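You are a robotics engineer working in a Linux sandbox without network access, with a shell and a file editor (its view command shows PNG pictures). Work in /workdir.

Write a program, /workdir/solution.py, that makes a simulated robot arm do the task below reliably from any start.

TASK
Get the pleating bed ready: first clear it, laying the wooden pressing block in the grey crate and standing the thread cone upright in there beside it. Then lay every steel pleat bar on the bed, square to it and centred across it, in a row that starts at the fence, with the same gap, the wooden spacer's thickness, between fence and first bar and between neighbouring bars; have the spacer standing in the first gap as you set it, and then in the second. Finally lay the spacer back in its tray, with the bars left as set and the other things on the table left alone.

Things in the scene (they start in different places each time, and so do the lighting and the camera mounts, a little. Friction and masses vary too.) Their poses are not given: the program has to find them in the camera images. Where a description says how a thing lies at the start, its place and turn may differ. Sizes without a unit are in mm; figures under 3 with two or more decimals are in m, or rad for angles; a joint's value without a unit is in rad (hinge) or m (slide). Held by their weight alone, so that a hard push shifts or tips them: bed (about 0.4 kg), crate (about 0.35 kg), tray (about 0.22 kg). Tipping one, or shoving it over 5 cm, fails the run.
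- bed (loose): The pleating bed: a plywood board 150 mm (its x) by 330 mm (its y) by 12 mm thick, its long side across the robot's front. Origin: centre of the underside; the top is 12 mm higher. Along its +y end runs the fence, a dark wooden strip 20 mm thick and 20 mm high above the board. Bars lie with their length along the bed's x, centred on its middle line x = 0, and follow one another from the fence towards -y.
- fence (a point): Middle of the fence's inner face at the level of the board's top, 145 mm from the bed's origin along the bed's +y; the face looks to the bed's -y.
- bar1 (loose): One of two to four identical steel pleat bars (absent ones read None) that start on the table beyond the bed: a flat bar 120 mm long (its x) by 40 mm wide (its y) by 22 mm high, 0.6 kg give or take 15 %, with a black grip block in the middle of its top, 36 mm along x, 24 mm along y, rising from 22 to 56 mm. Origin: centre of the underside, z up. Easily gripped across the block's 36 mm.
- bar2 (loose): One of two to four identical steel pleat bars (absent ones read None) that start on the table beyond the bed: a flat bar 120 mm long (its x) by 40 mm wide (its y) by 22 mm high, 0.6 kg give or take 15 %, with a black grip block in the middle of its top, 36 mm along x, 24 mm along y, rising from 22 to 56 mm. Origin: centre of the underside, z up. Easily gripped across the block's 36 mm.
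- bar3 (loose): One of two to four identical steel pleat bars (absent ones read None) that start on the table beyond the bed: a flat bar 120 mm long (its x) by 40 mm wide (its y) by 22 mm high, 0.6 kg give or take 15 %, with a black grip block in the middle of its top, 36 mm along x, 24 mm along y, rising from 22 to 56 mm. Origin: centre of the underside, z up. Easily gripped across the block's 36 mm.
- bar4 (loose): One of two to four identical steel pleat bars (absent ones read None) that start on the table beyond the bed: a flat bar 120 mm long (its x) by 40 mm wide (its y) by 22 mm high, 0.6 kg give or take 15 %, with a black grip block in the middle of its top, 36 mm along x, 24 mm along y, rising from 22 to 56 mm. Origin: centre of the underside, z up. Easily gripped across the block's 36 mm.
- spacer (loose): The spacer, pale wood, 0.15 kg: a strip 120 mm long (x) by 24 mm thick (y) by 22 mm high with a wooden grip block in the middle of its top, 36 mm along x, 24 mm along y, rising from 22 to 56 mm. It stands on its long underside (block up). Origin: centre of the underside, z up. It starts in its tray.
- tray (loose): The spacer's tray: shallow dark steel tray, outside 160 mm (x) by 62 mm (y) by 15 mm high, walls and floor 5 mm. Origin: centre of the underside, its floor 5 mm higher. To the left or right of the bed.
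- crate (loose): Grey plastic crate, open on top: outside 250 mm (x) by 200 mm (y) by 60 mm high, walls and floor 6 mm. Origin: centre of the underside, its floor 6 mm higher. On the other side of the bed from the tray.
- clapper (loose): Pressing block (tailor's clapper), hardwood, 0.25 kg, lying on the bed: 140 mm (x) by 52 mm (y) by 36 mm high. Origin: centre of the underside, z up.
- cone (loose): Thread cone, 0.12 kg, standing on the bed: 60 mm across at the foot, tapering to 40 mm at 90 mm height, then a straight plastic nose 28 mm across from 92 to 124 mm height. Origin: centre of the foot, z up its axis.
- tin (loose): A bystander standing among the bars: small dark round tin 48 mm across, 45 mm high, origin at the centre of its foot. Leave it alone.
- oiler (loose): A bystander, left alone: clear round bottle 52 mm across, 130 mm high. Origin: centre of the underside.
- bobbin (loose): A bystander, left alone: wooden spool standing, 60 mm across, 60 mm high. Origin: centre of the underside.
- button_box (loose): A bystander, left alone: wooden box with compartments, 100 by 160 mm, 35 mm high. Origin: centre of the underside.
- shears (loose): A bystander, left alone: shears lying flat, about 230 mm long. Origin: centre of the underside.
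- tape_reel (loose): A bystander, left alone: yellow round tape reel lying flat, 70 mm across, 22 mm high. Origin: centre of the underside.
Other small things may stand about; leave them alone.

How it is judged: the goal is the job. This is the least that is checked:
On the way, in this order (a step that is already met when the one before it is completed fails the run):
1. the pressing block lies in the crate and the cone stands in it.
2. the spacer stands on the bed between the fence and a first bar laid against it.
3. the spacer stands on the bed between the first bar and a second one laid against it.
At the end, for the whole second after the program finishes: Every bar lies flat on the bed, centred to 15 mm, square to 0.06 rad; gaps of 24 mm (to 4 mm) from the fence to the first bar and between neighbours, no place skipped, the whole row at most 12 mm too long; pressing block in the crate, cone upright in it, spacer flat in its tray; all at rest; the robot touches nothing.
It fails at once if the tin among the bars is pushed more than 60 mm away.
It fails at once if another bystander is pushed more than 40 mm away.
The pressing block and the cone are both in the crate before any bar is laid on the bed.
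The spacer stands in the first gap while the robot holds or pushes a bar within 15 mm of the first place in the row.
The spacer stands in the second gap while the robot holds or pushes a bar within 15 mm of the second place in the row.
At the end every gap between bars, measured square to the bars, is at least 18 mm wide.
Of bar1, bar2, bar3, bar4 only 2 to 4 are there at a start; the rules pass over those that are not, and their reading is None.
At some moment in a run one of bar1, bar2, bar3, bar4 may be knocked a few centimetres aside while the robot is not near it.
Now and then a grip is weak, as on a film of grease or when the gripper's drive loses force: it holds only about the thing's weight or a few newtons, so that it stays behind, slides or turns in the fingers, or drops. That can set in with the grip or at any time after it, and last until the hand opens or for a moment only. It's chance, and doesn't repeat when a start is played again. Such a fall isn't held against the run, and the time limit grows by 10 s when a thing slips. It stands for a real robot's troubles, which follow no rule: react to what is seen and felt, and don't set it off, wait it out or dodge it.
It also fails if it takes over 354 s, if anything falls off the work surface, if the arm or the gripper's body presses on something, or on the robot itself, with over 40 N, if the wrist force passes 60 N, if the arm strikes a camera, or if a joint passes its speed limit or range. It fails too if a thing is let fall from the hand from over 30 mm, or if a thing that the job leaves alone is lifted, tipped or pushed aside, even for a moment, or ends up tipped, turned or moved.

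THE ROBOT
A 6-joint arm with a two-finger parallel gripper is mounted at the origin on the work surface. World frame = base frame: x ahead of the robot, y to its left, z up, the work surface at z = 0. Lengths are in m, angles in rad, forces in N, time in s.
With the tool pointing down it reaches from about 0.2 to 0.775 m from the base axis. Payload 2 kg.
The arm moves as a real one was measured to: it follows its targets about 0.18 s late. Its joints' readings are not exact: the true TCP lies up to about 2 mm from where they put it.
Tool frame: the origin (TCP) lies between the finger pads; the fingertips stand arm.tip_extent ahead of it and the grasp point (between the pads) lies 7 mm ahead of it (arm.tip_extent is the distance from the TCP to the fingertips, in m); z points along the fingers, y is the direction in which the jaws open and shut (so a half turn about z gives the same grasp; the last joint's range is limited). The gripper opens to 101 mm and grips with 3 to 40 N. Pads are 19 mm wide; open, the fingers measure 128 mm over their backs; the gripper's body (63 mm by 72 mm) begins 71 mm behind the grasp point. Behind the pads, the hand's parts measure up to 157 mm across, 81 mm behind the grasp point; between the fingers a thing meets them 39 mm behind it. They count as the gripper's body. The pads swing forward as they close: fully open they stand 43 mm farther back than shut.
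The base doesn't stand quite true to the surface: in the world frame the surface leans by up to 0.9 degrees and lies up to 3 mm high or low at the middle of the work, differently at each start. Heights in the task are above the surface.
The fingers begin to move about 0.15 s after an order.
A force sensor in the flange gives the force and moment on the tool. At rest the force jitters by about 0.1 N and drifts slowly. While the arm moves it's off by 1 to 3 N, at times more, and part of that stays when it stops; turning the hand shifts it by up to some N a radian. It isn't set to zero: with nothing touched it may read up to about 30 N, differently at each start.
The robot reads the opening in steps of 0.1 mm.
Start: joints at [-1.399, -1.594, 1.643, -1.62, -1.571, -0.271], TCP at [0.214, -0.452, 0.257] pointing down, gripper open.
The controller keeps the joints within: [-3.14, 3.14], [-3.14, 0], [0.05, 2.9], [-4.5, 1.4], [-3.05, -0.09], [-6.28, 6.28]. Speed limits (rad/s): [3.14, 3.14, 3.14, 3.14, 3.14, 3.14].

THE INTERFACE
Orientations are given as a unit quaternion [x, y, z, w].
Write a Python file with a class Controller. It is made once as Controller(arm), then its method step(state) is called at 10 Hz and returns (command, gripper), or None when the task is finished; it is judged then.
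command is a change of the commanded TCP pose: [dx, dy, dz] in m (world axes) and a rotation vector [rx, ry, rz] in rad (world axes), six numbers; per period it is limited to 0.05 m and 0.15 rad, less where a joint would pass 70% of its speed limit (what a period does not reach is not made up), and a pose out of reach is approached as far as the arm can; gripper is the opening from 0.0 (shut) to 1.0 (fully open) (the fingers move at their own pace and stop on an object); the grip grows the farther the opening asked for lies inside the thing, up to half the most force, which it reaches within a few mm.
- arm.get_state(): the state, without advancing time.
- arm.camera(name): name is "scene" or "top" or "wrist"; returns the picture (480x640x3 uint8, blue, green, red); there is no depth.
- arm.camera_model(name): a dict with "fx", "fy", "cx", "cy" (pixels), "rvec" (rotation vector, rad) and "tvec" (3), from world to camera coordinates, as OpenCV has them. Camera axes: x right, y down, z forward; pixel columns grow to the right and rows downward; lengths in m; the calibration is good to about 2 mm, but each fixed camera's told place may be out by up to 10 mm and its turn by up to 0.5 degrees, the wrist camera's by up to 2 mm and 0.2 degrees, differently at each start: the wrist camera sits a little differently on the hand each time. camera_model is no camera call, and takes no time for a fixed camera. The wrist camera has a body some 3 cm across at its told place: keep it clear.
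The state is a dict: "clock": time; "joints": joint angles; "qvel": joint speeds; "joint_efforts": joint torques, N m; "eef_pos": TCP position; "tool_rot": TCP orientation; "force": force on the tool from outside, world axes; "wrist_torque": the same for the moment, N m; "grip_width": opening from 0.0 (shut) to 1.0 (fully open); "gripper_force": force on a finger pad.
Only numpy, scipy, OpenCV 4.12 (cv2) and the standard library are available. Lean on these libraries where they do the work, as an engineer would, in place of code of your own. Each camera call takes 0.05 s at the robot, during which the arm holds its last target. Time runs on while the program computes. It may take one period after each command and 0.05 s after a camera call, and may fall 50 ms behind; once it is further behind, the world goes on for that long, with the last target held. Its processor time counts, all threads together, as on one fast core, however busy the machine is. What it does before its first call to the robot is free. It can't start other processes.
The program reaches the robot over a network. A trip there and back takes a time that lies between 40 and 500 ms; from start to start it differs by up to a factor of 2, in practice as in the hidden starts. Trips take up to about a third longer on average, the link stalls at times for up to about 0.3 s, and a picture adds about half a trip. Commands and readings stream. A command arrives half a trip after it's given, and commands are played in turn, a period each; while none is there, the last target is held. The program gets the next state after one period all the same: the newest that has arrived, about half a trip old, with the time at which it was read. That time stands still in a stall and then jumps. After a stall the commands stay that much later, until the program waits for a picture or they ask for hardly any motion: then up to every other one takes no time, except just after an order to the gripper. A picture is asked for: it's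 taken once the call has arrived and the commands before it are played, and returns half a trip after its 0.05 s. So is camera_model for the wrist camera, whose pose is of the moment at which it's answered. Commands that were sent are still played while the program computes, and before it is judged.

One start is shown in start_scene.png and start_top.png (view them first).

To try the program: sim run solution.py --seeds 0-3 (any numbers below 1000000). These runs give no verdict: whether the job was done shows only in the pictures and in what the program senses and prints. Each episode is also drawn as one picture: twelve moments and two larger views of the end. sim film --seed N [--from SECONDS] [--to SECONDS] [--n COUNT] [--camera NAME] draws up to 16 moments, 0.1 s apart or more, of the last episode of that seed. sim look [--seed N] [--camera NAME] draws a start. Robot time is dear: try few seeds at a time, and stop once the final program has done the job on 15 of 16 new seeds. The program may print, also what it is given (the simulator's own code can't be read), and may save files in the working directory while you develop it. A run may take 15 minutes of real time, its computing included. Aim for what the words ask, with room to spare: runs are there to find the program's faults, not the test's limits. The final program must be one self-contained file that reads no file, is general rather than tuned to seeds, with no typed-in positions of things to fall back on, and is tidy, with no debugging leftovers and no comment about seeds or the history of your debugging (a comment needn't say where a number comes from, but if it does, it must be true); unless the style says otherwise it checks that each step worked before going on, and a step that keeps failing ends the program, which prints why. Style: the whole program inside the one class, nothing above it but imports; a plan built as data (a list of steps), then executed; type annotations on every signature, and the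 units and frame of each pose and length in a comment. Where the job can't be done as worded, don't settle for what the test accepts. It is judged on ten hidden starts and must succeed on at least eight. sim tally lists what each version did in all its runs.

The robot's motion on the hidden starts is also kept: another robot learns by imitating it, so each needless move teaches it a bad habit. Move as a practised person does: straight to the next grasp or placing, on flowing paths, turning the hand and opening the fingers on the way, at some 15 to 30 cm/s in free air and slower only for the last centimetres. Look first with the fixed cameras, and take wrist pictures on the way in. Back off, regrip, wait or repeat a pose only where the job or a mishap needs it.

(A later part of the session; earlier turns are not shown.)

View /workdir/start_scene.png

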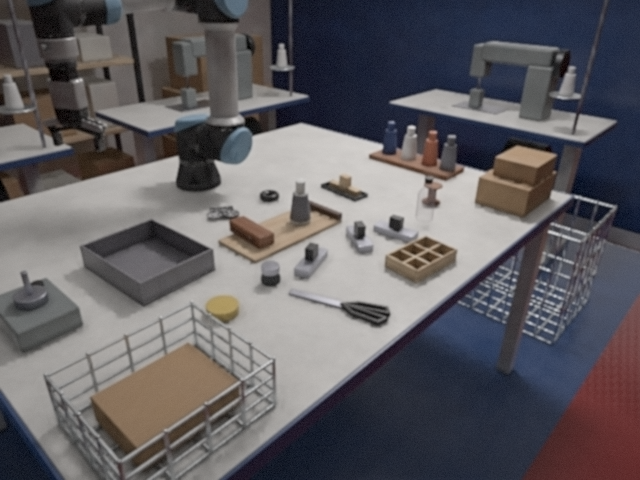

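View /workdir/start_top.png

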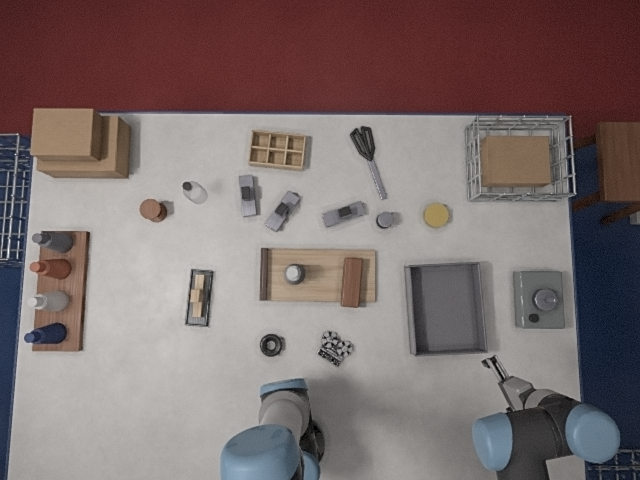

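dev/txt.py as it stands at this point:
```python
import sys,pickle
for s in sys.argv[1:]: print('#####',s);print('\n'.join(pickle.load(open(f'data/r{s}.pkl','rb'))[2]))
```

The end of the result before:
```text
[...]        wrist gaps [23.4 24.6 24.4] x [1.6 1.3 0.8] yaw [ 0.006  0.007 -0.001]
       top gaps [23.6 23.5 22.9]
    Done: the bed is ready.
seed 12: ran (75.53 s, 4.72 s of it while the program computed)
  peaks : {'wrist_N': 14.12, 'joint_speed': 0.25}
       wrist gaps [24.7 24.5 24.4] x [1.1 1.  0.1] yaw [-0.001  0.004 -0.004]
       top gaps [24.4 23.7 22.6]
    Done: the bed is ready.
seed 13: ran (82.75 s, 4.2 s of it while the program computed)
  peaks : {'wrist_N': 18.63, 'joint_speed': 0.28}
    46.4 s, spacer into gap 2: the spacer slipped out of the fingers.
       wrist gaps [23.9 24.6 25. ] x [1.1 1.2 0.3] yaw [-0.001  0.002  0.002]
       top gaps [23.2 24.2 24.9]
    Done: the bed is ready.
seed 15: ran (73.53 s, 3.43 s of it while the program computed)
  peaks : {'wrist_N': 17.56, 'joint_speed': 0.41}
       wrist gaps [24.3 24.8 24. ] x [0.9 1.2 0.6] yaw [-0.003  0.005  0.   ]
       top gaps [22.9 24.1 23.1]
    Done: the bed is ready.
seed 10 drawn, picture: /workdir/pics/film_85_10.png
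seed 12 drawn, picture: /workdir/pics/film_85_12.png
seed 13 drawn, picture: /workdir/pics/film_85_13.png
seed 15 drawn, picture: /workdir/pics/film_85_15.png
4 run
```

```bash
cd /workdir && sim tally | tail -3; cat > dev/diff.py <<'E'
import pickle,sys,cv2,numpy as np
rows=[]
for n in sys.argv[1:]:
    L,P,T=pickle.load(open(f'data/{n}.pkl','rb'))
    tops=[p for p in P if p['pose'][2,3]>0.8 and abs(p['pose'][2,2])>0.95]
    a,b=tops[0]['im'],tops[-1]['im']
    rows.append(np.hstack([a,b,np.uint8(np.clip(cv2.absdiff(a,b).astype(int)*4,0,255))]))
cv2.imwrite('pics/a.jpg',np.vstack(rows))
E
python3 dev/diff.py r8 r7 r14
```

View /workdir/pics/a.jpg

```text
version 14, dev/run.py: 6 runs, on seeds 7,10,12-15; peak wrist force 26 N, highest fall 33 mm, largest shift of a thing to be left alone 8 mm
version 15, dev/run.py: 4 runs, on seeds 10,12-13,15; peak wrist force 19 N, highest fall 0 mm, largest shift of a thing to be left alone 8 mm
The program as it stands hasn't run.
```

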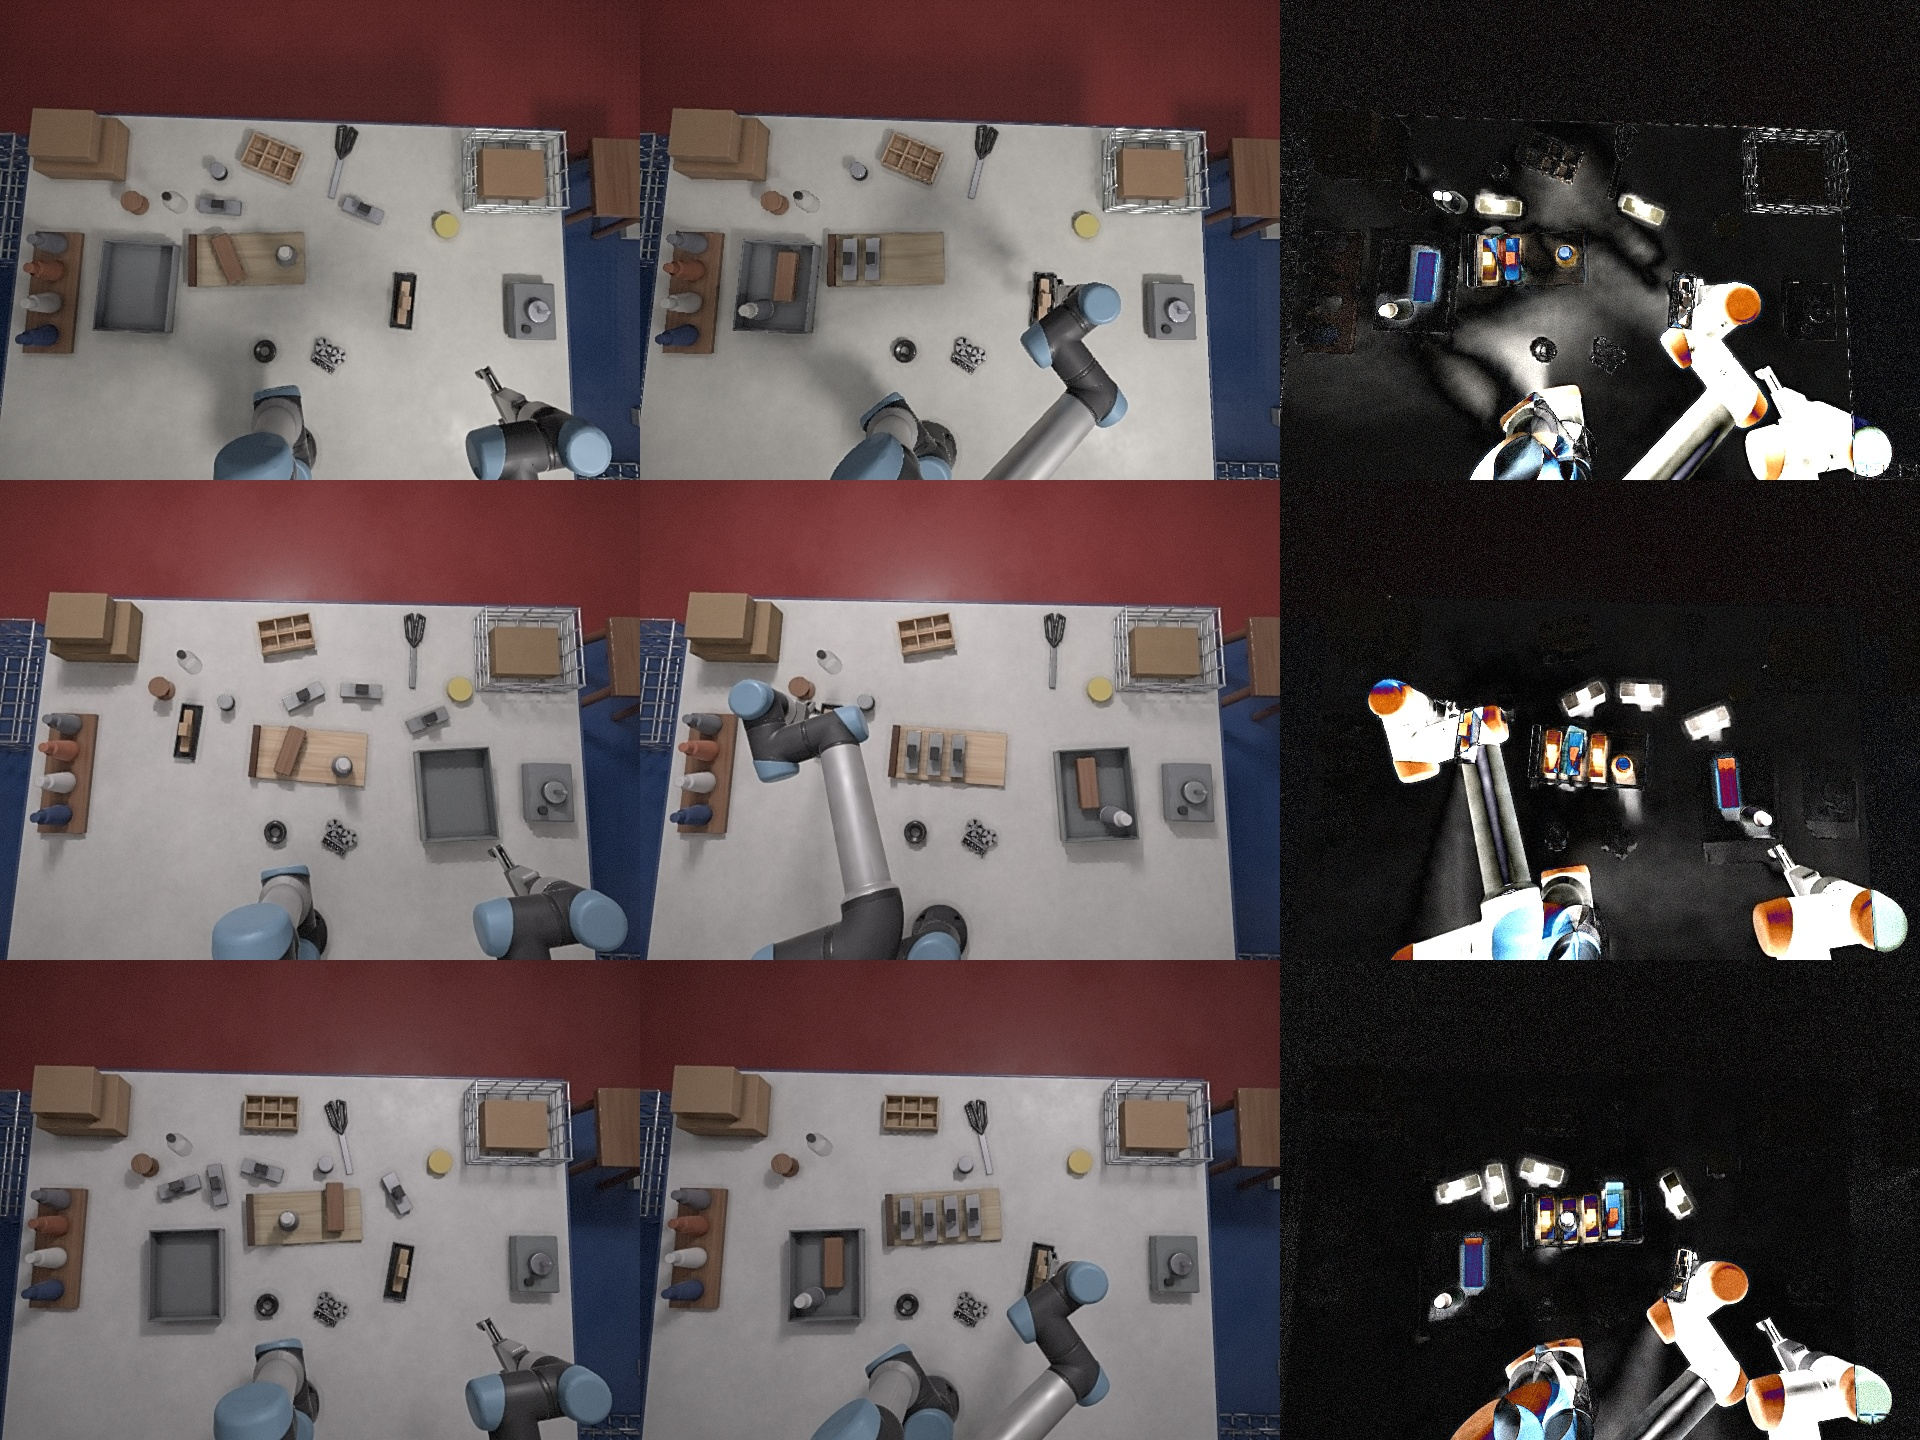

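```bash
cd /workdir && for n in 8 10 12; do echo "--- $n"; python3 dev/txt.py $n | grep -E "==|track bar|RECOVER" | head -40; done; python3 dev/diff.py r10 r12 r13 r15
```

View /workdir/pics/a.jpg

```text
--- 8
0.0 == cone into the crate lag 0.40 [0. 0. 0.]
12.8 == block into the crate lag 0.40 [-1.4  1.9 -1.6]
17.8 == block into the crate lag 0.40 [-0.4  2.  -2. ]
25.4 == spacer into gap 1 lag 0.40 [ 3.9  4.4 -4.3]
37.0 == bar 1 onto the bed lag 0.40 [-0.4  0.2 -0.6]
39.9    track bar 0.78 [-4.1 -1.9  1. ] -0.003 cpu 0.08
47.5    track bar 0.78 [ 0.2 -0.2 -0.1] -0.002 cpu 0.02
47.5 == spacer into gap 2 lag 0.40 [-0.6  0.4 -0.5]
52.0    track bar 0.86 [ 0.1 -0.8 -1. ] -0.009 cpu 0.02
54.7    track bar 0.88 [-0.1 -0.4  0.3] 0.002 cpu 0.03
54.7 == bar 2 onto the bed lag 0.40 [-0.5  0.4 -0.5]
57.2    track bar 0.77 [51.2 -3.4  1. ] 0.008 cpu 0.09
62.5    track bar 0.94 [1.  0.8 0.1] 0.004 cpu 0.03
65.5    track bar 0.91 [-0.6  0.9  0.8] -0.006 cpu 0.03
65.5    track bar 0.67 [ 0.1 -0.2 -0.4] 0.001 cpu 0.03
65.5 == spacer into the tray lag 0.40 [-1.2  0.4 -0.2]
66.9    track bar 0.82 [-0.4  1.  -0.9] -0.003 cpu 0.03
--- 10
0.0 == cone into the crate lag 0.38 [0. 0. 0.]
11.3 == block into the crate lag 0.38 [ 0.2  0.4 -0.3]
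22.1 == spacer into gap 1 lag 0.38 [-7.2  2.8  2.7]
31.7 == bar 1 onto the bed lag 0.38 [-12.2   8.5   6.7]
34.4    track bar 0.75 [ 0.5 -8.4 -4.4] -0.013 cpu 0.08
41.5    track bar 0.74 [ 1.3 -0.9  0.2] 0.008 cpu 0.02
41.5 == spacer into gap 2 lag 0.38 [-14.6   9.    7.8]
46.0    track bar 0.89 [ 0.1 -0.5 -2. ] -0.011 cpu 0.03
48.4    track bar 0.88 [-0.1  0.1  0.2] -0.004 cpu 0.03
48.4 == bar 2 onto the bed lag 0.38 [-14.7   8.9   7.8]
50.5    track bar 0.76 [ 36.9 -27.6  -1.4] -0.067 cpu 0.08
54.9    track bar 0.93 [0.9 0.8 0. ] 0.011 cpu 0.03
57.9    track bar 0.92 [-0.3  1.3  0.9] -0.001 cpu 0.03
57.9    track bar 0.75 [ 0.5 -0.8  0.2] 0.015 cpu 0.02
57.9 == bar 3 onto the bed lag 0.38 [-11.    8.4   6. ]
59.9    track bar 0.78 [ 2.2 -4.2 -1.1] -0.007 cpu 0.09
63.6    track bar 0.91 [ 1.   0.2 -1.9] -0.001 cpu 0.03
66.5    track bar 0.93 [-0.2  0.   1.3] -0.007 cpu 0.04
66.5    track bar 0.84 [ 0.8 -0.4 -0.4] -0.001 cpu 0.03
66.5 == spacer into the tray lag 0.38 [-10.7   8.5   5.8]
68.0    track bar 0.91 [-0.3  1.5 -1.1] 0.003 cpu 0.03
--- 12
0.0 == cone into the crate lag 0.36 [0. 0. 0.]
10.7 == block into the crate lag 0.36 [ -2.  -10.1   0.3]
21.5 == spacer into gap 1 lag 0.36 [-7.5 -8.8  2.5]
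30.8 == bar 1 onto the bed lag 0.36 [-9.6 -6.   4.2]
32.5    track bar 0.75 [ 1.9 -2.1  0.4] -0.024 cpu 0.08
39.0    track bar 0.63 [ 1.1 -1.5 -0.3] -0.002 cpu 0.02
39.0 == spacer into gap 2 lag 0.36 [-3.8 -6.3  1.6]
43.4    track bar 0.91 [-0.2  0.2 -1.2] 0.001 cpu 0.02
45.7    track bar 0.86 [-0.   0.1  0.4] 0.000 cpu 0.02
45.7 == bar 2 onto the bed lag 0.36 [-4.  -6.3  1.7]
47.9    track bar 0.00 [0. 0. 0.] 0.000 cpu 0.08
47.9    RECOVER bar 0.00->0.66 [ 7.252e+02 -1.072e+02 -3.000e-01] tilt 0.01 cpu 0.77
53.4    track bar 0.91 [ 0.8  0.8 -1.1] 0.002 cpu 0.03
56.2    track bar 0.93 [-0.3  0.5  0.9] 0.001 cpu 0.03
56.2    track bar 0.67 [ 0.1 -0.9 -0.4] -0.001 cpu 0.03
56.2 == bar 3 onto the bed lag 0.36 [-3.9 -6.4  1.6]
58.2    track bar 0.78 [ 0.1 -2.7 -0.2] -0.007 cpu 0.08
61.8    track bar 0.91 [ 1.   0.5 -1.5] 0.006 cpu 0.03
64.8    track bar 0.93 [-0.1  0.3  1.4] -0.001 cpu 0.04
64.8    track bar 0.69 [ 0.1 -0.4 -0.7] -0.004 cpu 0.03
64.8 == spacer into the tray lag 0.36 [-3.9 -6.2  1.5]
66.3    track bar 0.88 [-0.2  0.8 -0.2] -0.003 cpu 0.03
```

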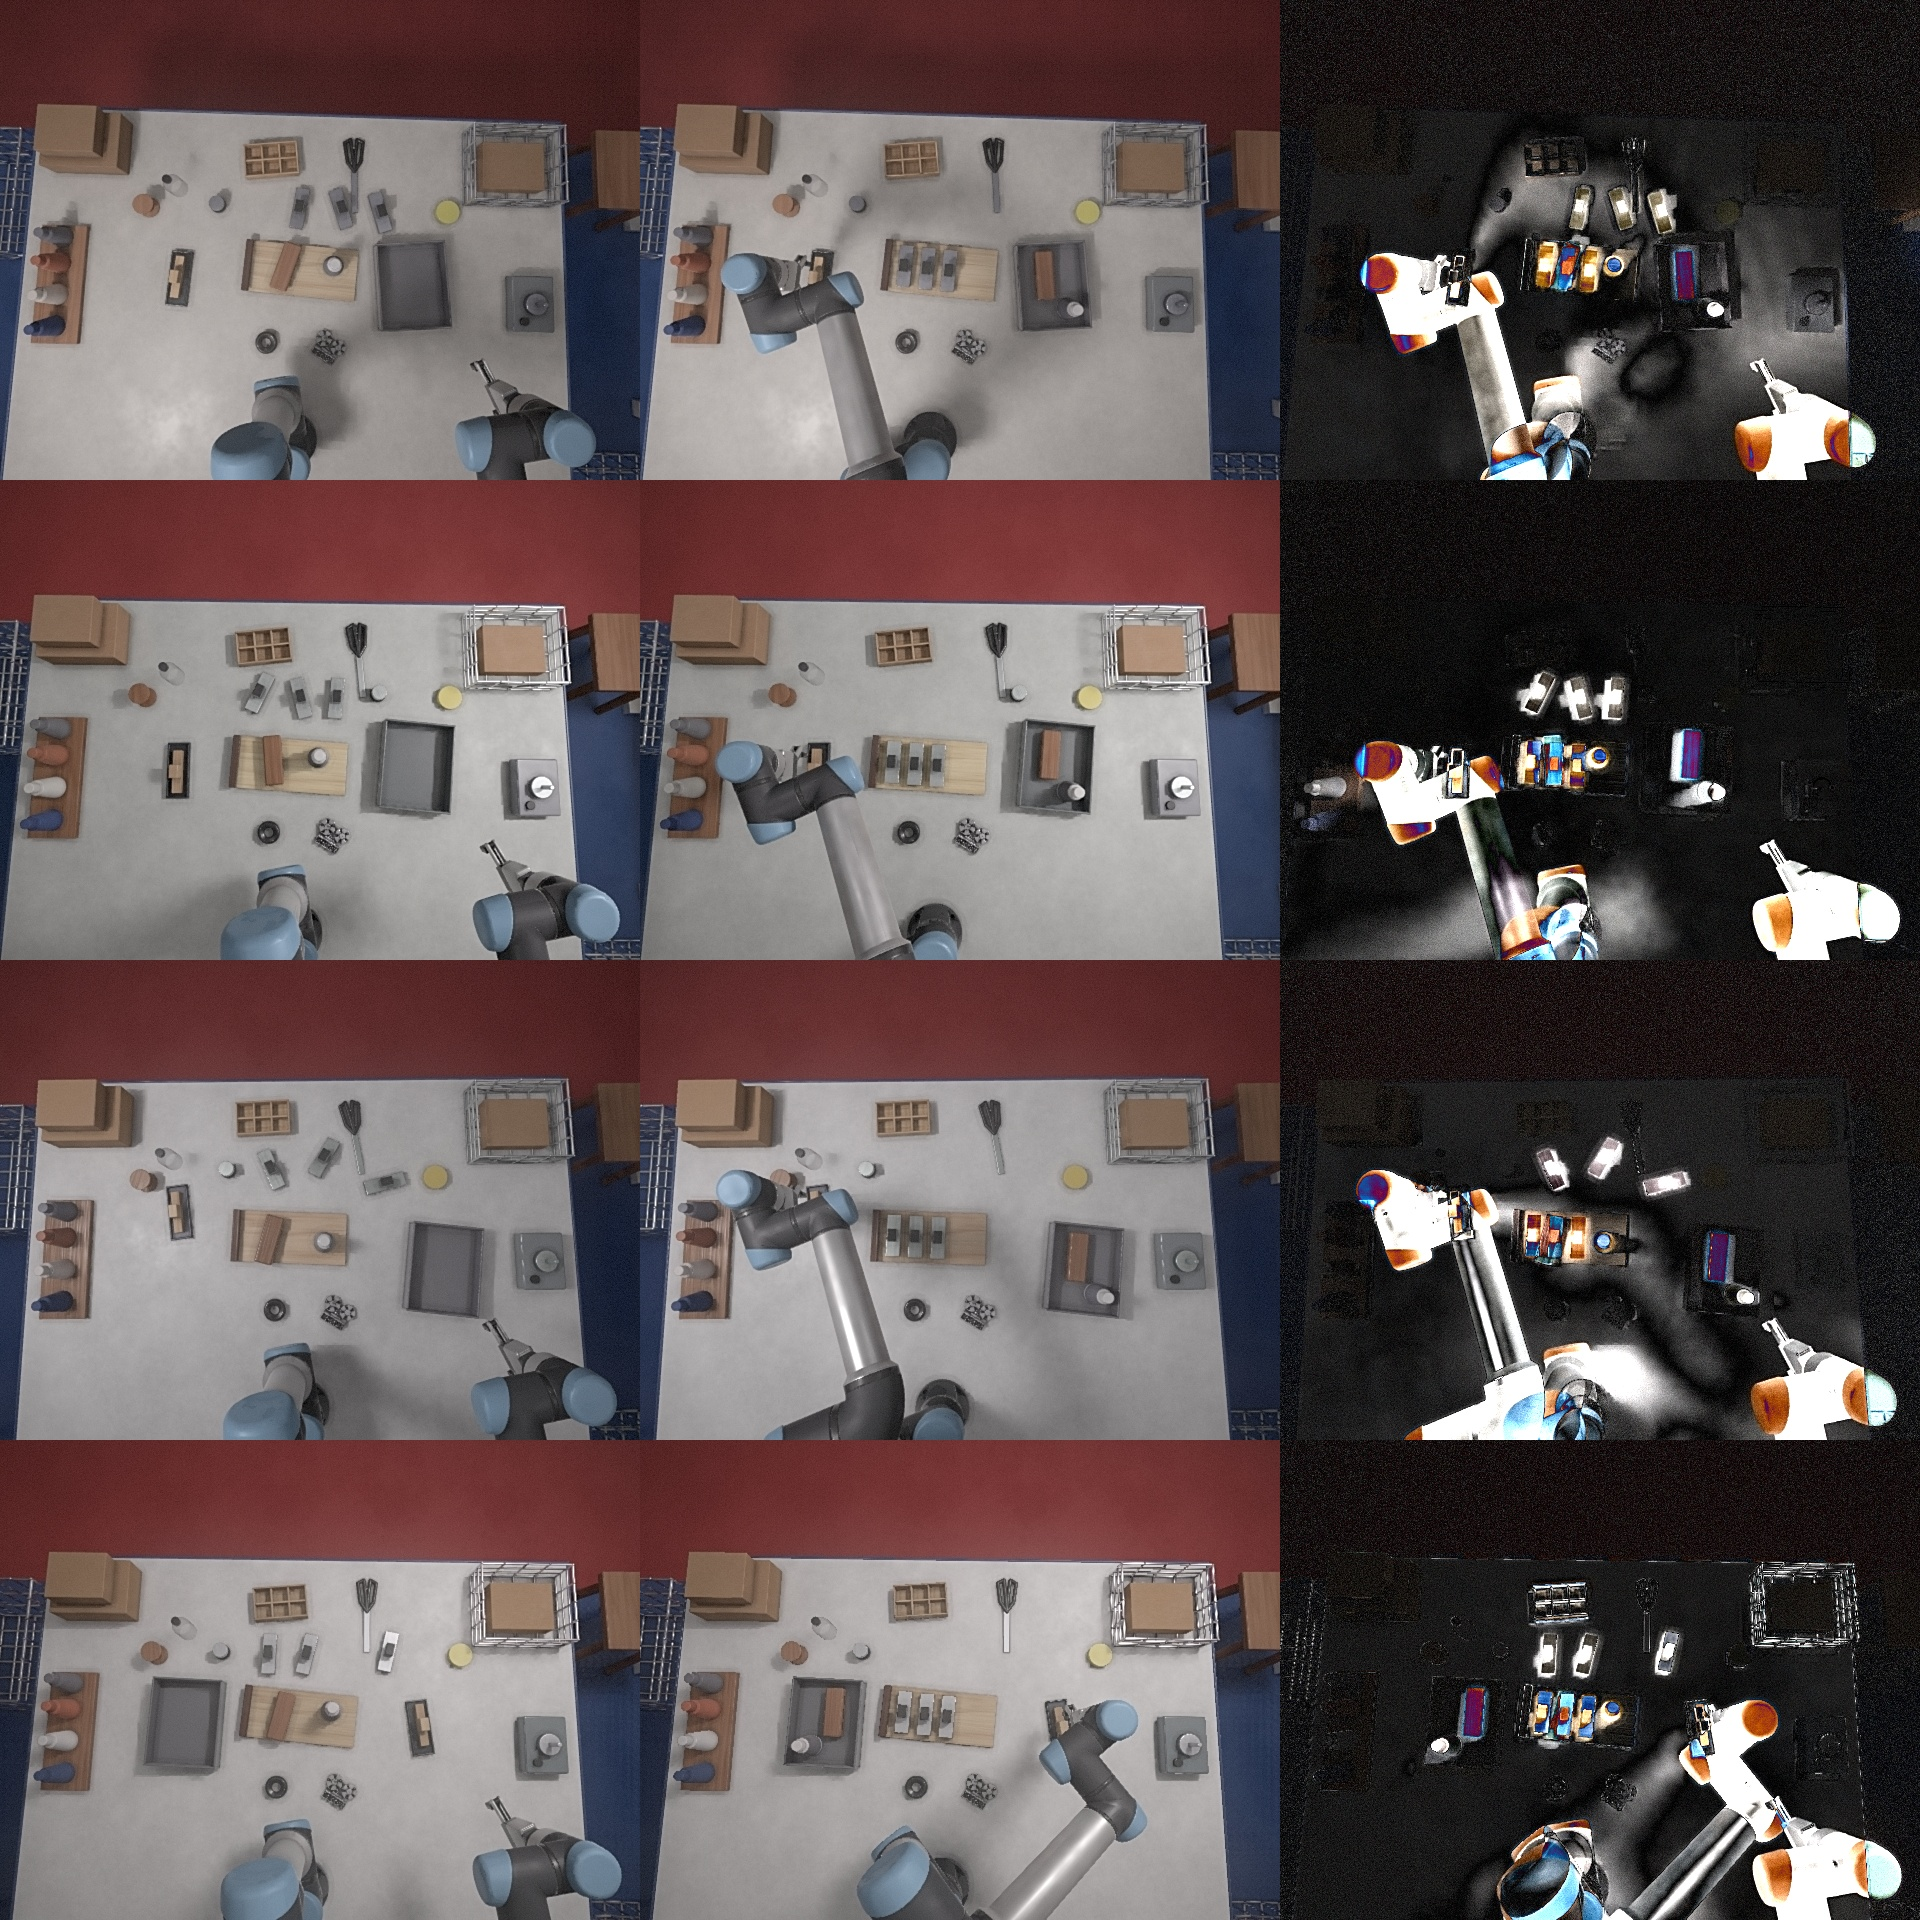

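```bash
cd /workdir && sim film --seed 8 --from 20 --to 56 --n 6 --camera top; awk 'length>120{print FILENAME":"NR": "length}' solution.py; python3 -m pyflakes solution.py 2>&1 | head; grep -nE "^\s+[a-z_, .*]+ [-+*]?= " solution.py | grep -v "#" | cut -c1-150
```

```text
picture: /workdir/pics/part_0_8.png
solution.py:182: 121
solution.py:448: 123
solution.py:678: 123
solution.py:931: 125
solution.py:1059: 123
111:            log = cv2.log(cv2.GaussianBlur(image.astype(np.float32), (0, 0), 0.7) + 12)
112:            self.tone = cv2.transform(log, np.float32([[1 / 3, 1 / 3, 1 / 3], [-1, 0, 1], [1, -2, 1]]))
119:            level = max(0, round(np.log2(pixels)))
121:                tone = self.tone
123:                    tone = cv2.pyrDown(tone)
124:                gx, gy = (cv2.Sobel(tone, -1, *order, scale=1 / 8) for order in ((1, 0), (0, 1)))
125:                xx, yy, xy = (cv2.transform(a, self.EMPHASIS[None] ** 2) for a in (gx * gx, gy * gy, gx * gy))
126:                gain = self.live[::2 ** level, ::2 ** level] / (xx + yy + self.faint ** 2)
132:            local = (points - self.pose[:3, 3]) @ self.pose[:3, :3]
137:            rays = np.c_[(pixels - self.centre) / self.focal, np.ones(len(pixels))] @ self.pose[:3, :3].T
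142:            camera = np.c_[np.diag([*self.focal, 1])[:, :2], [*self.centre, 1]] @ self.pose[:3, :3].T
143:            a, b = np.float32((points - self.pose[:3, 3]) @ camera.T), np.float32(shifts @ camera.T)
144:            u, v, depth = (a[:, i] + b[:, i, None] for i in range(3))
145:            depth = np.maximum(depth, 1e-3) * (len(self.tone) / len(layer))
153:        self.arm = arm
155:        self.edges = {kind: self.box_edges(kind) for kind in self.boxes}
165:        self.script = self.run()
168:        self.state = state
175:        bed, crate, tray, cone, clapper, spacer = (
178:        far = -np.sign(self.relative(crate.pose, bed.pose)[1, 3])
179:        floor, board = self.FLOORS["crate"], self.FLOORS["bed"]
180:        plan = [
184:        before = None
186:            face = -self.BAR_WIDTH / 2 if before else self.FENCE_Y
187:            gauge = None
189:                gauge = self.Step(f"spacer into gap {n}", spacer, bed, self.frame(0, face - self.GAP / 2, board),
195:            before = bar
206:            plan = self.make_plan()
221:            step = self.next_step(steps)
230:        last = steps[-1]
231:        due = [s for s in steps if s.thing.kind != "spacer" or s is last or (s is last.against and not self.met(last))]
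233:            step.accepted = self.met(step, self.LEEWAY if step.accepted else 1.0)
241:            in_the_way = self.held if self.held not in (None, step.thing) else self.blocker(step)
243:                step = self.Step(f"{in_the_way.kind} out of the way", in_the_way, None, in_the_way.home, self.ROUGHLY)
244:            thing = step.thing
253:        thing.pose = thing.pose @ self.frame(yaw=spin if thing.kind == "cone" else spin - self.half_turns(spin))
254:        bed = self.all_of("bed")[0]
260:                spot = self.frame(x, y, self.FLOORS["bed"], yaw) @ attitude
271:                now = self.next_step(steps)
292:        off = np.abs([error[0, 3], error[1, 3], self.half_turns(self.yaw_of(error))])
298:        points = self.apply(self.goal(step), self.edges[step.thing.kind][0] * 0.9 + [0, 0, 0.005])
306:        points = self.apply(spot, self.edges[thing.kind][0])
309:        points = self.apply(bed.pose, points)
320:        points = self.apply(tool, np.vstack([fingers, body, camera]))
327:        height, yaw, _ = self.GRASPS[kind]
331:        height -= 0.004 if kind == "cone" or lean > 1 else 0.0
332:        y = max(0.025 - self.apply(self.tipped(kind), np.array([0, 0, height]))[2], 0.0)
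337:        thing = step.thing
339:            turn = self.yaw_of(self.relative(thing.pose, self.goal(step)))
340:            thing.pose = thing.pose @ self.frame(yaw=turn if thing.kind == "cone" else turn - self.half_turns(turn))
346:            changes = [self.frame(x, 0, z) for x in (0, 0.022, -0.022, 0.044, -0.044) for z in (0, -0.015)]
348:            changes = [self.rigid(Rotation.from_euler("y", a), np.zeros(3)) for a in (0, 0.15, -0.15, 0.3, -0.3)]
349:        targets = [self.grasp_pose(step) @ change for change in changes]
362:        thing = step.thing
368:        astray, stayed = thing.match < self.SEEN, np.linalg.norm(middle[:2] - self.gripped_at[:2]) < 0.02
371:            thing.pose = self.seat(self.frame(*middle, self.yaw_of(thing.pose)), self.base_at(middle))
374:        view = self.wrist_view()
381:        thing.lost = thing.match < (self.FOUND if astray else self.SEEN)
383:            thing.match = 0.0
389:        thing, target = step.thing, self.clear_grasp(step)
393:            thing.home = thing.pose
400:                self.held, self.in_hand, self.gripped_at = thing, self.relative(target, thing.pose), target[:3, 3]
402:            thing.lost = self.width() < self.opening + 0.003
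406:        thing.match = 0.0
411:        self.opening = width - self.SQUEEZE
412:        deadline = self.state["clock"] + self.lag + 1.0
415:                deadline = min(deadline, self.state["clock"] + 1.5 * self.PERIOD)
420:        self.errand = step
422:        hover = self.frame(z=0.055) @ self.goal(step) @ self.frame(y=0.011 * self.open_side(step))
425:        view = self.wrist_view()
434:        spacer = self.all_of("spacer")[0]
440:        goal, thing, side = self.goal(step), step.thing, self.open_side(step)
444:            goal = goal @ self.frame(y=np.clip(spacer_y - (self.GAP + self.BAR_WIDTH) / 2, 0, 0.0008))
445:        to_tool = np.linalg.inv(self.in_hand)
447:        carried = self.state["force"][2]
454:        thing.pose, thing.match, self.held = goal, 0.0, None
457:            thing.match = self.SURE
459:        view = self.wrist_view()
468:        read_at = None
471:            stalled, read_at = self.state["clock"] == read_at, self.state["clock"]
479:        self.opening = width + self.PLAY
480:        deadline = self.state["clock"] + self.lag + 1.0
487:            thing, self.held = self.held, None
492:            self.held.pose = self.tool_pose() @ self.in_hand
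502:        turn = self.pose_of(stance)[:3, :3] @ self.pose_of(self.stance)[:3, :3].T
503:        command = np.r_[stance[:3] - self.stance[:3], Rotation.from_matrix(turn).as_rotvec()]
504:        self.stance = stance
513:        stances = np.array([self.stance] + [self.stance_of(pose) for pose, _ in legs])
514:        strides = np.diff(stances, axis=0)
515:        times = np.r_[0, np.cumsum(np.maximum(np.linalg.norm(strides[:, :3], axis=1) / [speed for _, speed in legs],
519:        ticks = np.arange(10 * np.ceil((times[-1] + ramp) / self.PERIOD) + 1) * fine - ramp / 2
520:        path = np.stack([np.interp(ticks, times, column) for column in stances.T], axis=1)
521:        path = uniform_filter1d(path, round(ramp / fine), axis=0, mode="nearest")[10::10]
522:        quiet = self.state["force"]
525:                self.opening = opening
534:        start = self.pose_of(self.stance)
535:        line = np.linspace(start[:3, 3], target[:3, 3], 30)
537:        tops = [self.apply(t.pose, self.edges[t.kind][0])[:, 2].max() for t in self.things
541:            hang = max(hang, pose[2, 3] - self.apply(pose @ self.in_hand, self.edges[self.held.kind][0])[:, 2].min())
543:        up, over = (self.frame(z=max(level - pose[2, 3], 0.0)) @ pose for pose in (start, target))
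556:        half = width / 2
558:        pad = [(0.008, y, z) for y in (half + 0.001, half + 0.012) for z in (tip, tip - 0.045)]
559:        links = [(0.013, y, z) for y, z in ((half + 0.002, tip - 0.045), (half + 0.026, tip - 0.045),
561:        body = [(0.024, y, z) for y in (0.0, 0.04) for z in (-0.078, -0.13)]
568:        model = self.arm.camera_model(name)
573:        asked = self.arm.get_state()["clock"]
574:        self.wrist_model = self.arm.camera_model("wrist")
576:        view = self.first_view = self.fixed_view("top")
581:        _, warm, red = cv2.split(view.tone - self.neutral)
582:        wood = self.blobs(view, warm > 0.12, 0.02, 0.008)
583:        bed = self.discover(view, "bed", [pose @ self.frame(yaw=side * np.pi / 2) for pose, length, breadth in wood
585:        board = np.zeros(warm.shape, np.uint8)
586:        corners = np.array([(x, y, 0.012) for x, y in ((-0.07, -0.16), (0.07, -0.16), (0.07, 0.14), (-0.07, 0.14))])
588:        reddish = warm + red > np.median((warm + red)[board > 0]) + 0.08
589:        on_bed, in_tray = self.frame(z=self.FLOORS["bed"]), self.frame(z=self.FLOORS["tray"])
594:        spacer = self.discover(view, "spacer", [in_tray @ pose for pose, length, breadth in wood
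596:        tray = self.discover(view, "tray", [np.linalg.inv(in_tray) @ spacer.pose], 0.018)
597:        side = -np.sign(self.relative(bed.pose, tray.pose)[1, 3])
600:        spots = self.dark_spots(view)
602:        oiler = self.find(view, "oiler", [self.frame(x, y) for x, y, _ in view.lift(spots, 0.127)
610:        bars = [self.find(view, "bar", [self.frame(x, y)], 0.008, np.pi / 2) for x, y, _ in view.lift(spots, 0.05)
612:        scene = self.fixed_view("scene")
622:        view, bed = self.fixed_view("top"), self.all_of("bed")[0]
623:        seen = self.find(view, "bed", [bed.pose], 0.02, 0.06, self.others(bed))
627:                still, moved = (self.find(view, "bar", [to_top @ thing.pose], reach, 12 * reach, self.others(thing))
629:                seen = moved if moved.match > still.match + 0.05 else still
631:                    thing.pose = self.relative(to_top, seen.pose)
633:                    thing.match = 0.0
635:                thing.match = self.find(view, thing.kind, [thing.pose], 0.015, 0.0, self.others(thing)).match
639:        view = self.fixed_view("top")
640:        change = cv2.GaussianBlur(view.tone - self.first_view.tone, (0, 0), 1.5)
641:        changed = np.uint8(np.linalg.norm((change - np.median(change, axis=(0, 1))) * view.EMPHASIS, axis=2) > 0.15)
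644:                hull = cv2.convexHull(np.int32(view.project(self.apply(known.pose, self.edges[known.kind][0]))))
648:        pixels = np.argwhere(cv2.erode(changed, np.ones((5, 5), np.uint8)))[:, ::-1]
649:        view.live = cv2.dilate(changed, np.ones((5, 5), np.uint8))
653:        found, thing.match = thing.match > 0, 0.0
661:        thing = self.find(view, kind, seeds, reach, swing)
665:            thing.pose = self.frame(*thing.pose[:3, 3], self.half_turns(self.yaw_of(thing.pose)))
671:        point = np.array([[x, y, 0.003]])
678:        mask = cv2.morphologyEx(np.uint8(mask), cv2.MORPH_OPEN, cv2.getStructuringElement(cv2.MORPH_ELLIPSE, (size, size)))
679:        found = []
689:        depth = cv2.morphologyEx(view.tone[..., 0], cv2.MORPH_BLACKHAT, np.ones((19, 19), np.uint8))
690:        depth = cv2.GaussianBlur(cv2.erode(depth, np.ones((5, 5), np.uint8)), (0, 0), 1.5)
697:        image = self.arm.camera("wrist")
698:        self.state = self.arm.get_state()
699:        tool = self.tool_pose()
702:        view = self.View(image, self.wrist_model, tool @ self.mount, 0.035)
704:            hull = cv2.convexHull(np.int32(view.project(self.apply(tool, part))))
711:        bed = self.all_of("bed")[0]
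712:        seen = self.find(view, "bed", [bed.pose], 0.03, 0.03, self.others(bed), rise=0.003)
713:        self.correction = self.frame(*seen.pose[:3, 3] - bed.pose[:3, 3])
715:            thing.pose = self.correction @ thing.pose
716:        bed.pose = seen.pose
722:        x, y, z, weights = np.array(self.heights).T
723:        rows = np.vstack([np.c_[x * weights, y * weights, weights], 0.15 * np.eye(3)[:2]])
724:        self.surface = np.linalg.lstsq(rows, np.r_[z * weights, 0, 0], rcond=None)[0]
736:        x, y = pose[:2, 3]
738:            x, y, _ = self.apply(np.linalg.inv(base.pose), np.array([x, y, base.pose[2, 3]]))
740:        lean = Rotation.from_rotvec([self.surface[1], -self.surface[0], 0])
745:        base = None if thing.kind in self.FLOORS else self.base_at(thing.pose[:3, 3])
746:        upright = thing.pose[2, 2] > np.cos(0.06)
747:        expected, others = self.seat(thing.pose, base) if upright else thing.pose, self.others(thing)
748:        sharp = thing.kind in self.SHARP
749:        charted = not upright or min(np.linalg.norm(point[:2] - expected[:2, 3]) for point in self.heights) < 0.14
751:        seen = self.find(view, thing.kind, [expected], 0.0, 0.0, others, rise)
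754:                swing = 0.0 if thing.kind == "cone" and upright else radius * (2 if thing.kind in self.FLOORS else 12)
755:                moved = self.find(view, thing.kind, [expected], radius, swing, others, rise)
758:                    seen = moved
760:        close = np.linalg.norm(seen.pose[:2, 3] - expected[:2, 3]) < 0.006
761:        elsewhere = seen.match >= self.FOUND and (thing.kind in self.FLOORS or self.plausible(view, seen, others))
762:        thing.match = seen.match if close or elsewhere else 0.0
764:            thing.pose = seen.pose
768:            below = np.array([x, y, -self.FLOORS[base.kind] if base else 0.0])
773:        others = [t for t in self.things if t is not thing]
774:        kinds = [kind for kind in self.GRASPS if kind.split()[0] == thing.kind.split()[0]]
776:        ways = [(kind, np.eye(4), 0.0 if kind == "cone" else np.pi / 2) for kind in kinds]
777:        ways += [(kind, self.tipped(kind), np.pi) for kind in kinds if kind in self.TIPPED]
778:        fits = []
780:            near = [t for t in others if self.distance(t, place[None])[0] < 0.15]
781:            seed = self.seat(self.frame(*place), self.base_at(place)) @ attitude
782:            rough = self.find(view, kind, [seed], 0.1, swing, near, 0.005)
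783:            seed = self.seat(rough.pose @ np.linalg.inv(attitude), self.base_at(self.middle(rough))) @ attitude
790:                thing.kind, thing.pose, thing.match = fit.kind, fit.pose, fit.match
796:        points = self.apply(fit.pose, self.edges[fit.kind][0])
799:        sunk = min([ground] + [self.distance(fit, self.apply(t.pose, self.edges[t.kind][0])).min()
801:        in_view = len(self.showing(view, points)) > 0.5 * len(points)
807:            pivot = self.frame(*self.middle(fit))
808:            poses = [pivot @ self.rigid(Rotation.from_rotvec(25 * pitch * np.array(axis)), np.zeros(3))
810:            shifts = np.mgrid[-3:4, -3:4, -2:5:2].reshape(3, -1).T * pitch
811:            fit = self.Thing(fit.kind, self.search(view, fit.kind, poses, shifts, pitch, others)[0])
818:        riders = [t for t in self.things
820:        before = base.pose
823:        endless = base.kind == "bed" and not len(self.showing(view, fence))
826:            shoved = abs(shove[0, 3]) > 0.004 or abs(self.yaw_of(shove)) > 0.025
827:            base.pose = base.pose @ self.frame(y=-shove[1, 3]) if shoved else self.seat(before, None)
829:            thing.pose = base.pose @ self.relative(before, thing.pose)
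836:        plain = [t for t in riders if t is not skip and self.relative(self.tool_pose(), t.pose)[0, 3] > 0
844:            _, slide = min(((abs(places[t] - y), slides[t]) for t in slides), default=(0.0, 0.0))
846:                thing.pose = self.frame(*slide * bed.pose[:3, 1]) @ thing.pose
850:        thing, tool = self.held, self.tool_pose()
851:        axes, turns = tool[:3, :3], np.linspace(-0.06, 0.06, 5)
852:        sharp = thing.kind in self.SHARP
856:        cases = [("z", turns, gripped, 0.004, 0.0), ("z", turns, slid, 0.004, 0.02 if sharp else 0.06),
858:        fits = []
860:            poses = [tool @ self.rigid(Rotation.from_euler(axis, a), np.zeros(3)) @ self.in_hand for a in angles]
865:        thing.pose = max(fits, key=self.match_of).pose
866:        self.in_hand = self.relative(tool, thing.pose)
877:        ticks = np.arange(-round(reach / pitch), round(reach / pitch) + 1) * pitch
878:        fine = pitch < 1.5 * finest
879:        levels = np.linspace(-2, 2, 5) * rise if fine and reach and rise > 0.001 else [0.0]
880:        shifts = np.stack(np.meshgrid(ticks, ticks, levels), axis=-1).reshape(-1, 3)
882:        poses = [self.frame(*seed[:3, 3], n * turn) @ self.frame(*-seed[:3, 3]) @ seed
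884:        fits = []
895:        scores = np.array([self.score(view, kind, pose, others, shifts, pitch) for pose in poses])
902:        far = kind in self.GRASPS and np.abs(shifts).max() > 0.02
903:        points, normals, weights = self.outline(view, kind, pose, None if far else others)
908:        grain = view.grain(pitch * view.scale(points.mean(axis=0)))
909:        wanted = np.c_[normals[:, 0] ** 2 - normals[:, 1] ** 2, 2 * normals.prod(axis=1)] * weights[:, None]
910:        score = view.read(grain, points, shifts).reshape(len(shifts), -1) @ np.float32(wanted.ravel() / weights.sum())
913:                score *= np.linalg.norm(pose[:3, 3] + shifts - other.pose[:3, 3], axis=1) > 0.012
915:                score *= self.distance(other, self.apply(pose, np.array([0, 0, 0.011])) + shifts) > 0.002
917:            parts = [self.showing(view, self.apply(pose, np.array(part) / 1000)) for part in self.SHADES[kind]]
919:                dark, *light = (view.read(view.tone, part, shifts)[..., 0].mean(axis=1) for part in parts)
920:                score *= np.interp(np.min(light, axis=0) - dark, [0.0, 0.25], [0.4, 1.0])
922:            core = self.showing(view, self.apply(pose, np.vstack(
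925:                wooden = view.read(view.tone, core, shifts)[..., 1] > self.neutral[1] + 0.12
926:                score *= np.interp((wooden == self.WOODEN[kind]).mean(axis=1), [0.4, 0.9], [0.4, 1.0])
932:        prior, total = np.diag(np.power(spread, -2.0)), np.zeros(6)
934:            points, normals, weights = self.outline(view, kind, pose, others)
937:            pixels = view.project(points)
938:            offsets, trust = self.edge_offsets(view, pixels, normals, span)
939:            motions = [*axes.T, *(np.cross(axis, points - pose[:3, 3]) for axis in axes.T)]
940:            slopes = np.stack([np.sum((view.project(points + 1e-5 * motion) - pixels) * normals, axis=1) / 1e-5
942:            change = np.zeros(6)
944:                weighted = slopes.T * weights * trust / (1 + ((offsets - slopes @ change) / tolerance) ** 2) ** 2
945:                change = np.linalg.solve(weighted @ slopes + prior, weighted @ offsets - prior @ total)
946:            total += change
947:            pose = self.rigid(Rotation.from_rotvec(axes @ change[3:]) * Rotation.from_matrix(pose[:3, :3]),
955:        ticks = np.arange(-span - 1, span + 1.01, 0.5)
956:        across = pixels[:, None] + ticks[:, None] * normals[:, None]
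957:        along = (normals[:, ::-1] * [-1.2, 1.2])[:, None]
958:        profile = sum(cv2.remap(view.tone, np.float32(across + k * along), None, cv2.INTER_LINEAR) for k in (-1, 0, 1))
959:        slope = np.linalg.norm((profile[:, 2:] - profile[:, :-2]) * view.EMPHASIS, axis=2) / 3
960:        left, mid, right = slope[:, :-2], slope[:, 1:-1], slope[:, 2:]
961:        trust = ((mid >= left) & (mid > right) & (mid > 0.012)) * mid ** 2 / (mid ** 2 + 0.12 ** 2)
962:        peaks = ticks[2:-2] + 0.25 * np.clip((right - left) / np.maximum(2 * mid - left - right, 1e-9), -1, 1)
963:        best = np.arange(len(pixels)), np.argmax(trust * np.exp(-0.5 * (ticks[2:-2] / span) ** 2), axis=1)
972:        eye = view.pose[:3, 3]
975:            points, along = self.round_edges(kind, own_eye)
976:            weights = np.ones(len(points))
978:            clear = ~self.hidden(kind, np.eye(4), own_eye, self.edges[kind][0], -2e-5)
979:            points, along, outward, radii = (column[clear] for column in self.edges[kind])
980:            across = np.cross(along, points - own_eye)
983:            bulge = np.sum(across * outward, axis=1, keepdims=True)
984:            contour = np.abs(bulge) >= 1
985:            points = points - radii * across * np.where(contour, bulge - np.sign(bulge), 0.3 * bulge)
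987:            weights = np.where(outward @ pose[2, :3] > 0.5, np.where(contour[:, 0], 1.0, 0.7), 0.3)
988:        points, along = self.apply(pose, points), along @ pose[:3, :3].T
989:        tangents = (view.project(points + 1e-3 * along) - view.project(points)) / 1e-3
990:        lengths = np.linalg.norm(tangents, axis=1)
1005:        points, eye = ((p - pose[:3, 3]) @ pose[:3, :3] for p in (points, eye))
1006:        low, high = ((self.boxes[kind][:, n, :, None] + grow - points.T) / (eye - points + 1e-12).T
1008:        enter, leave = np.minimum(low, high).max(axis=1), np.maximum(low, high).min(axis=1)
1013:        boxes = self.boxes[kind]
1015:        ticks, unit, rows = (np.arange(-50, 50) + 0.5) * pitch, np.eye(3), []
1017:            box, u, v = boxes[n], (axis + 1) % 3, (axis + 2) % 3
1018:            stops = ticks[(ticks > box[0, axis] + 0.0015) & (ticks < box[1, axis] - 0.0015)]
1019:            points = stops[:, None] * unit[axis] + box[i, u] * unit[u] + box[j, v] * unit[v]
1021:            probes = [(points + a * unit[u] + b * unit[v])[:, None] for a in (-1e-4, 1e-4) for b in (-1e-4, 1e-4)]
1022:            solid = sum(((p > boxes[:, 0]) & (p < boxes[:, 1])).all(axis=2).any(axis=1) for p in probes)
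1023:            outward = (2 * i - 1) * unit[u] + (2 * j - 1) * unit[v]
1024:            radius = self.FILLETS[kind][n] / 1000 if kind in self.FILLETS else 0.0
1025:            rows += [np.r_[point, unit[axis], outward, radius] for point in points[solid == 1]]
1026:            rows += [np.r_[point, unit[axis], np.zeros(4)] for point in points[solid == 3]]
1031:        frustums = np.array(self.FRUSTUMS[kind]) / 1000
1032:        angles = np.linspace(0, 2 * np.pi, 32, endpoint=False)
1033:        ring, up = np.c_[np.cos(angles), np.sin(angles), np.zeros(32)], np.array([0.0, 0.0, 1.0])
1034:        points, along = [], []
1036:            points += [r0 * ring + z0 * up, r1 * ring + z1 * up]
1037:            along += [np.cross(up, ring)] * 2
1038:            grazing = (r0 + (r1 - r0) * (eye[2] - z0) / (z1 - z0)) / (np.hypot(*eye[:2]) + 1e-9)
1040:                angle = np.arctan2(eye[1], eye[0]) + side * np.arccos(grazing)
1041:                out = np.array([np.cos(angle), np.sin(angle), 0.0])
1044:        points, along = np.vstack(points), np.vstack(along)
1045:        rays = (eye - points) / np.linalg.norm(eye - points, axis=1, keepdims=True)
1046:        probes = points[:, None] + rays[:, None] * np.geomspace(0.002, 0.12, 16)[:, None]
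1047:        radii = np.interp(probes[..., 2], frustums[:, 1::2].ravel(), frustums[:, ::2].ravel(), left=0, right=0)
1048:        clear = np.all(np.hypot(probes[..., 0], probes[..., 1]) > radii - 3e-4, axis=1)
1063:        local, boxes = self.apply(np.linalg.inv(thing.pose), points)[:, None], self.boxes[thing.kind]
1064:        beyond = np.maximum(boxes[:, 0] - local, local - boxes[:, 1])
1073:        roll, height = self.TIPPED[kind]
1081:        yaw, pitch, roll = Rotation.from_matrix((pose @ self.DOWN)[:3, :3]).as_euler("ZYX")
1100:        c, s = np.cos(yaw), np.sin(yaw)
1105:        pose = np.eye(4)
```

View /workdir/pics/part_0_8.png

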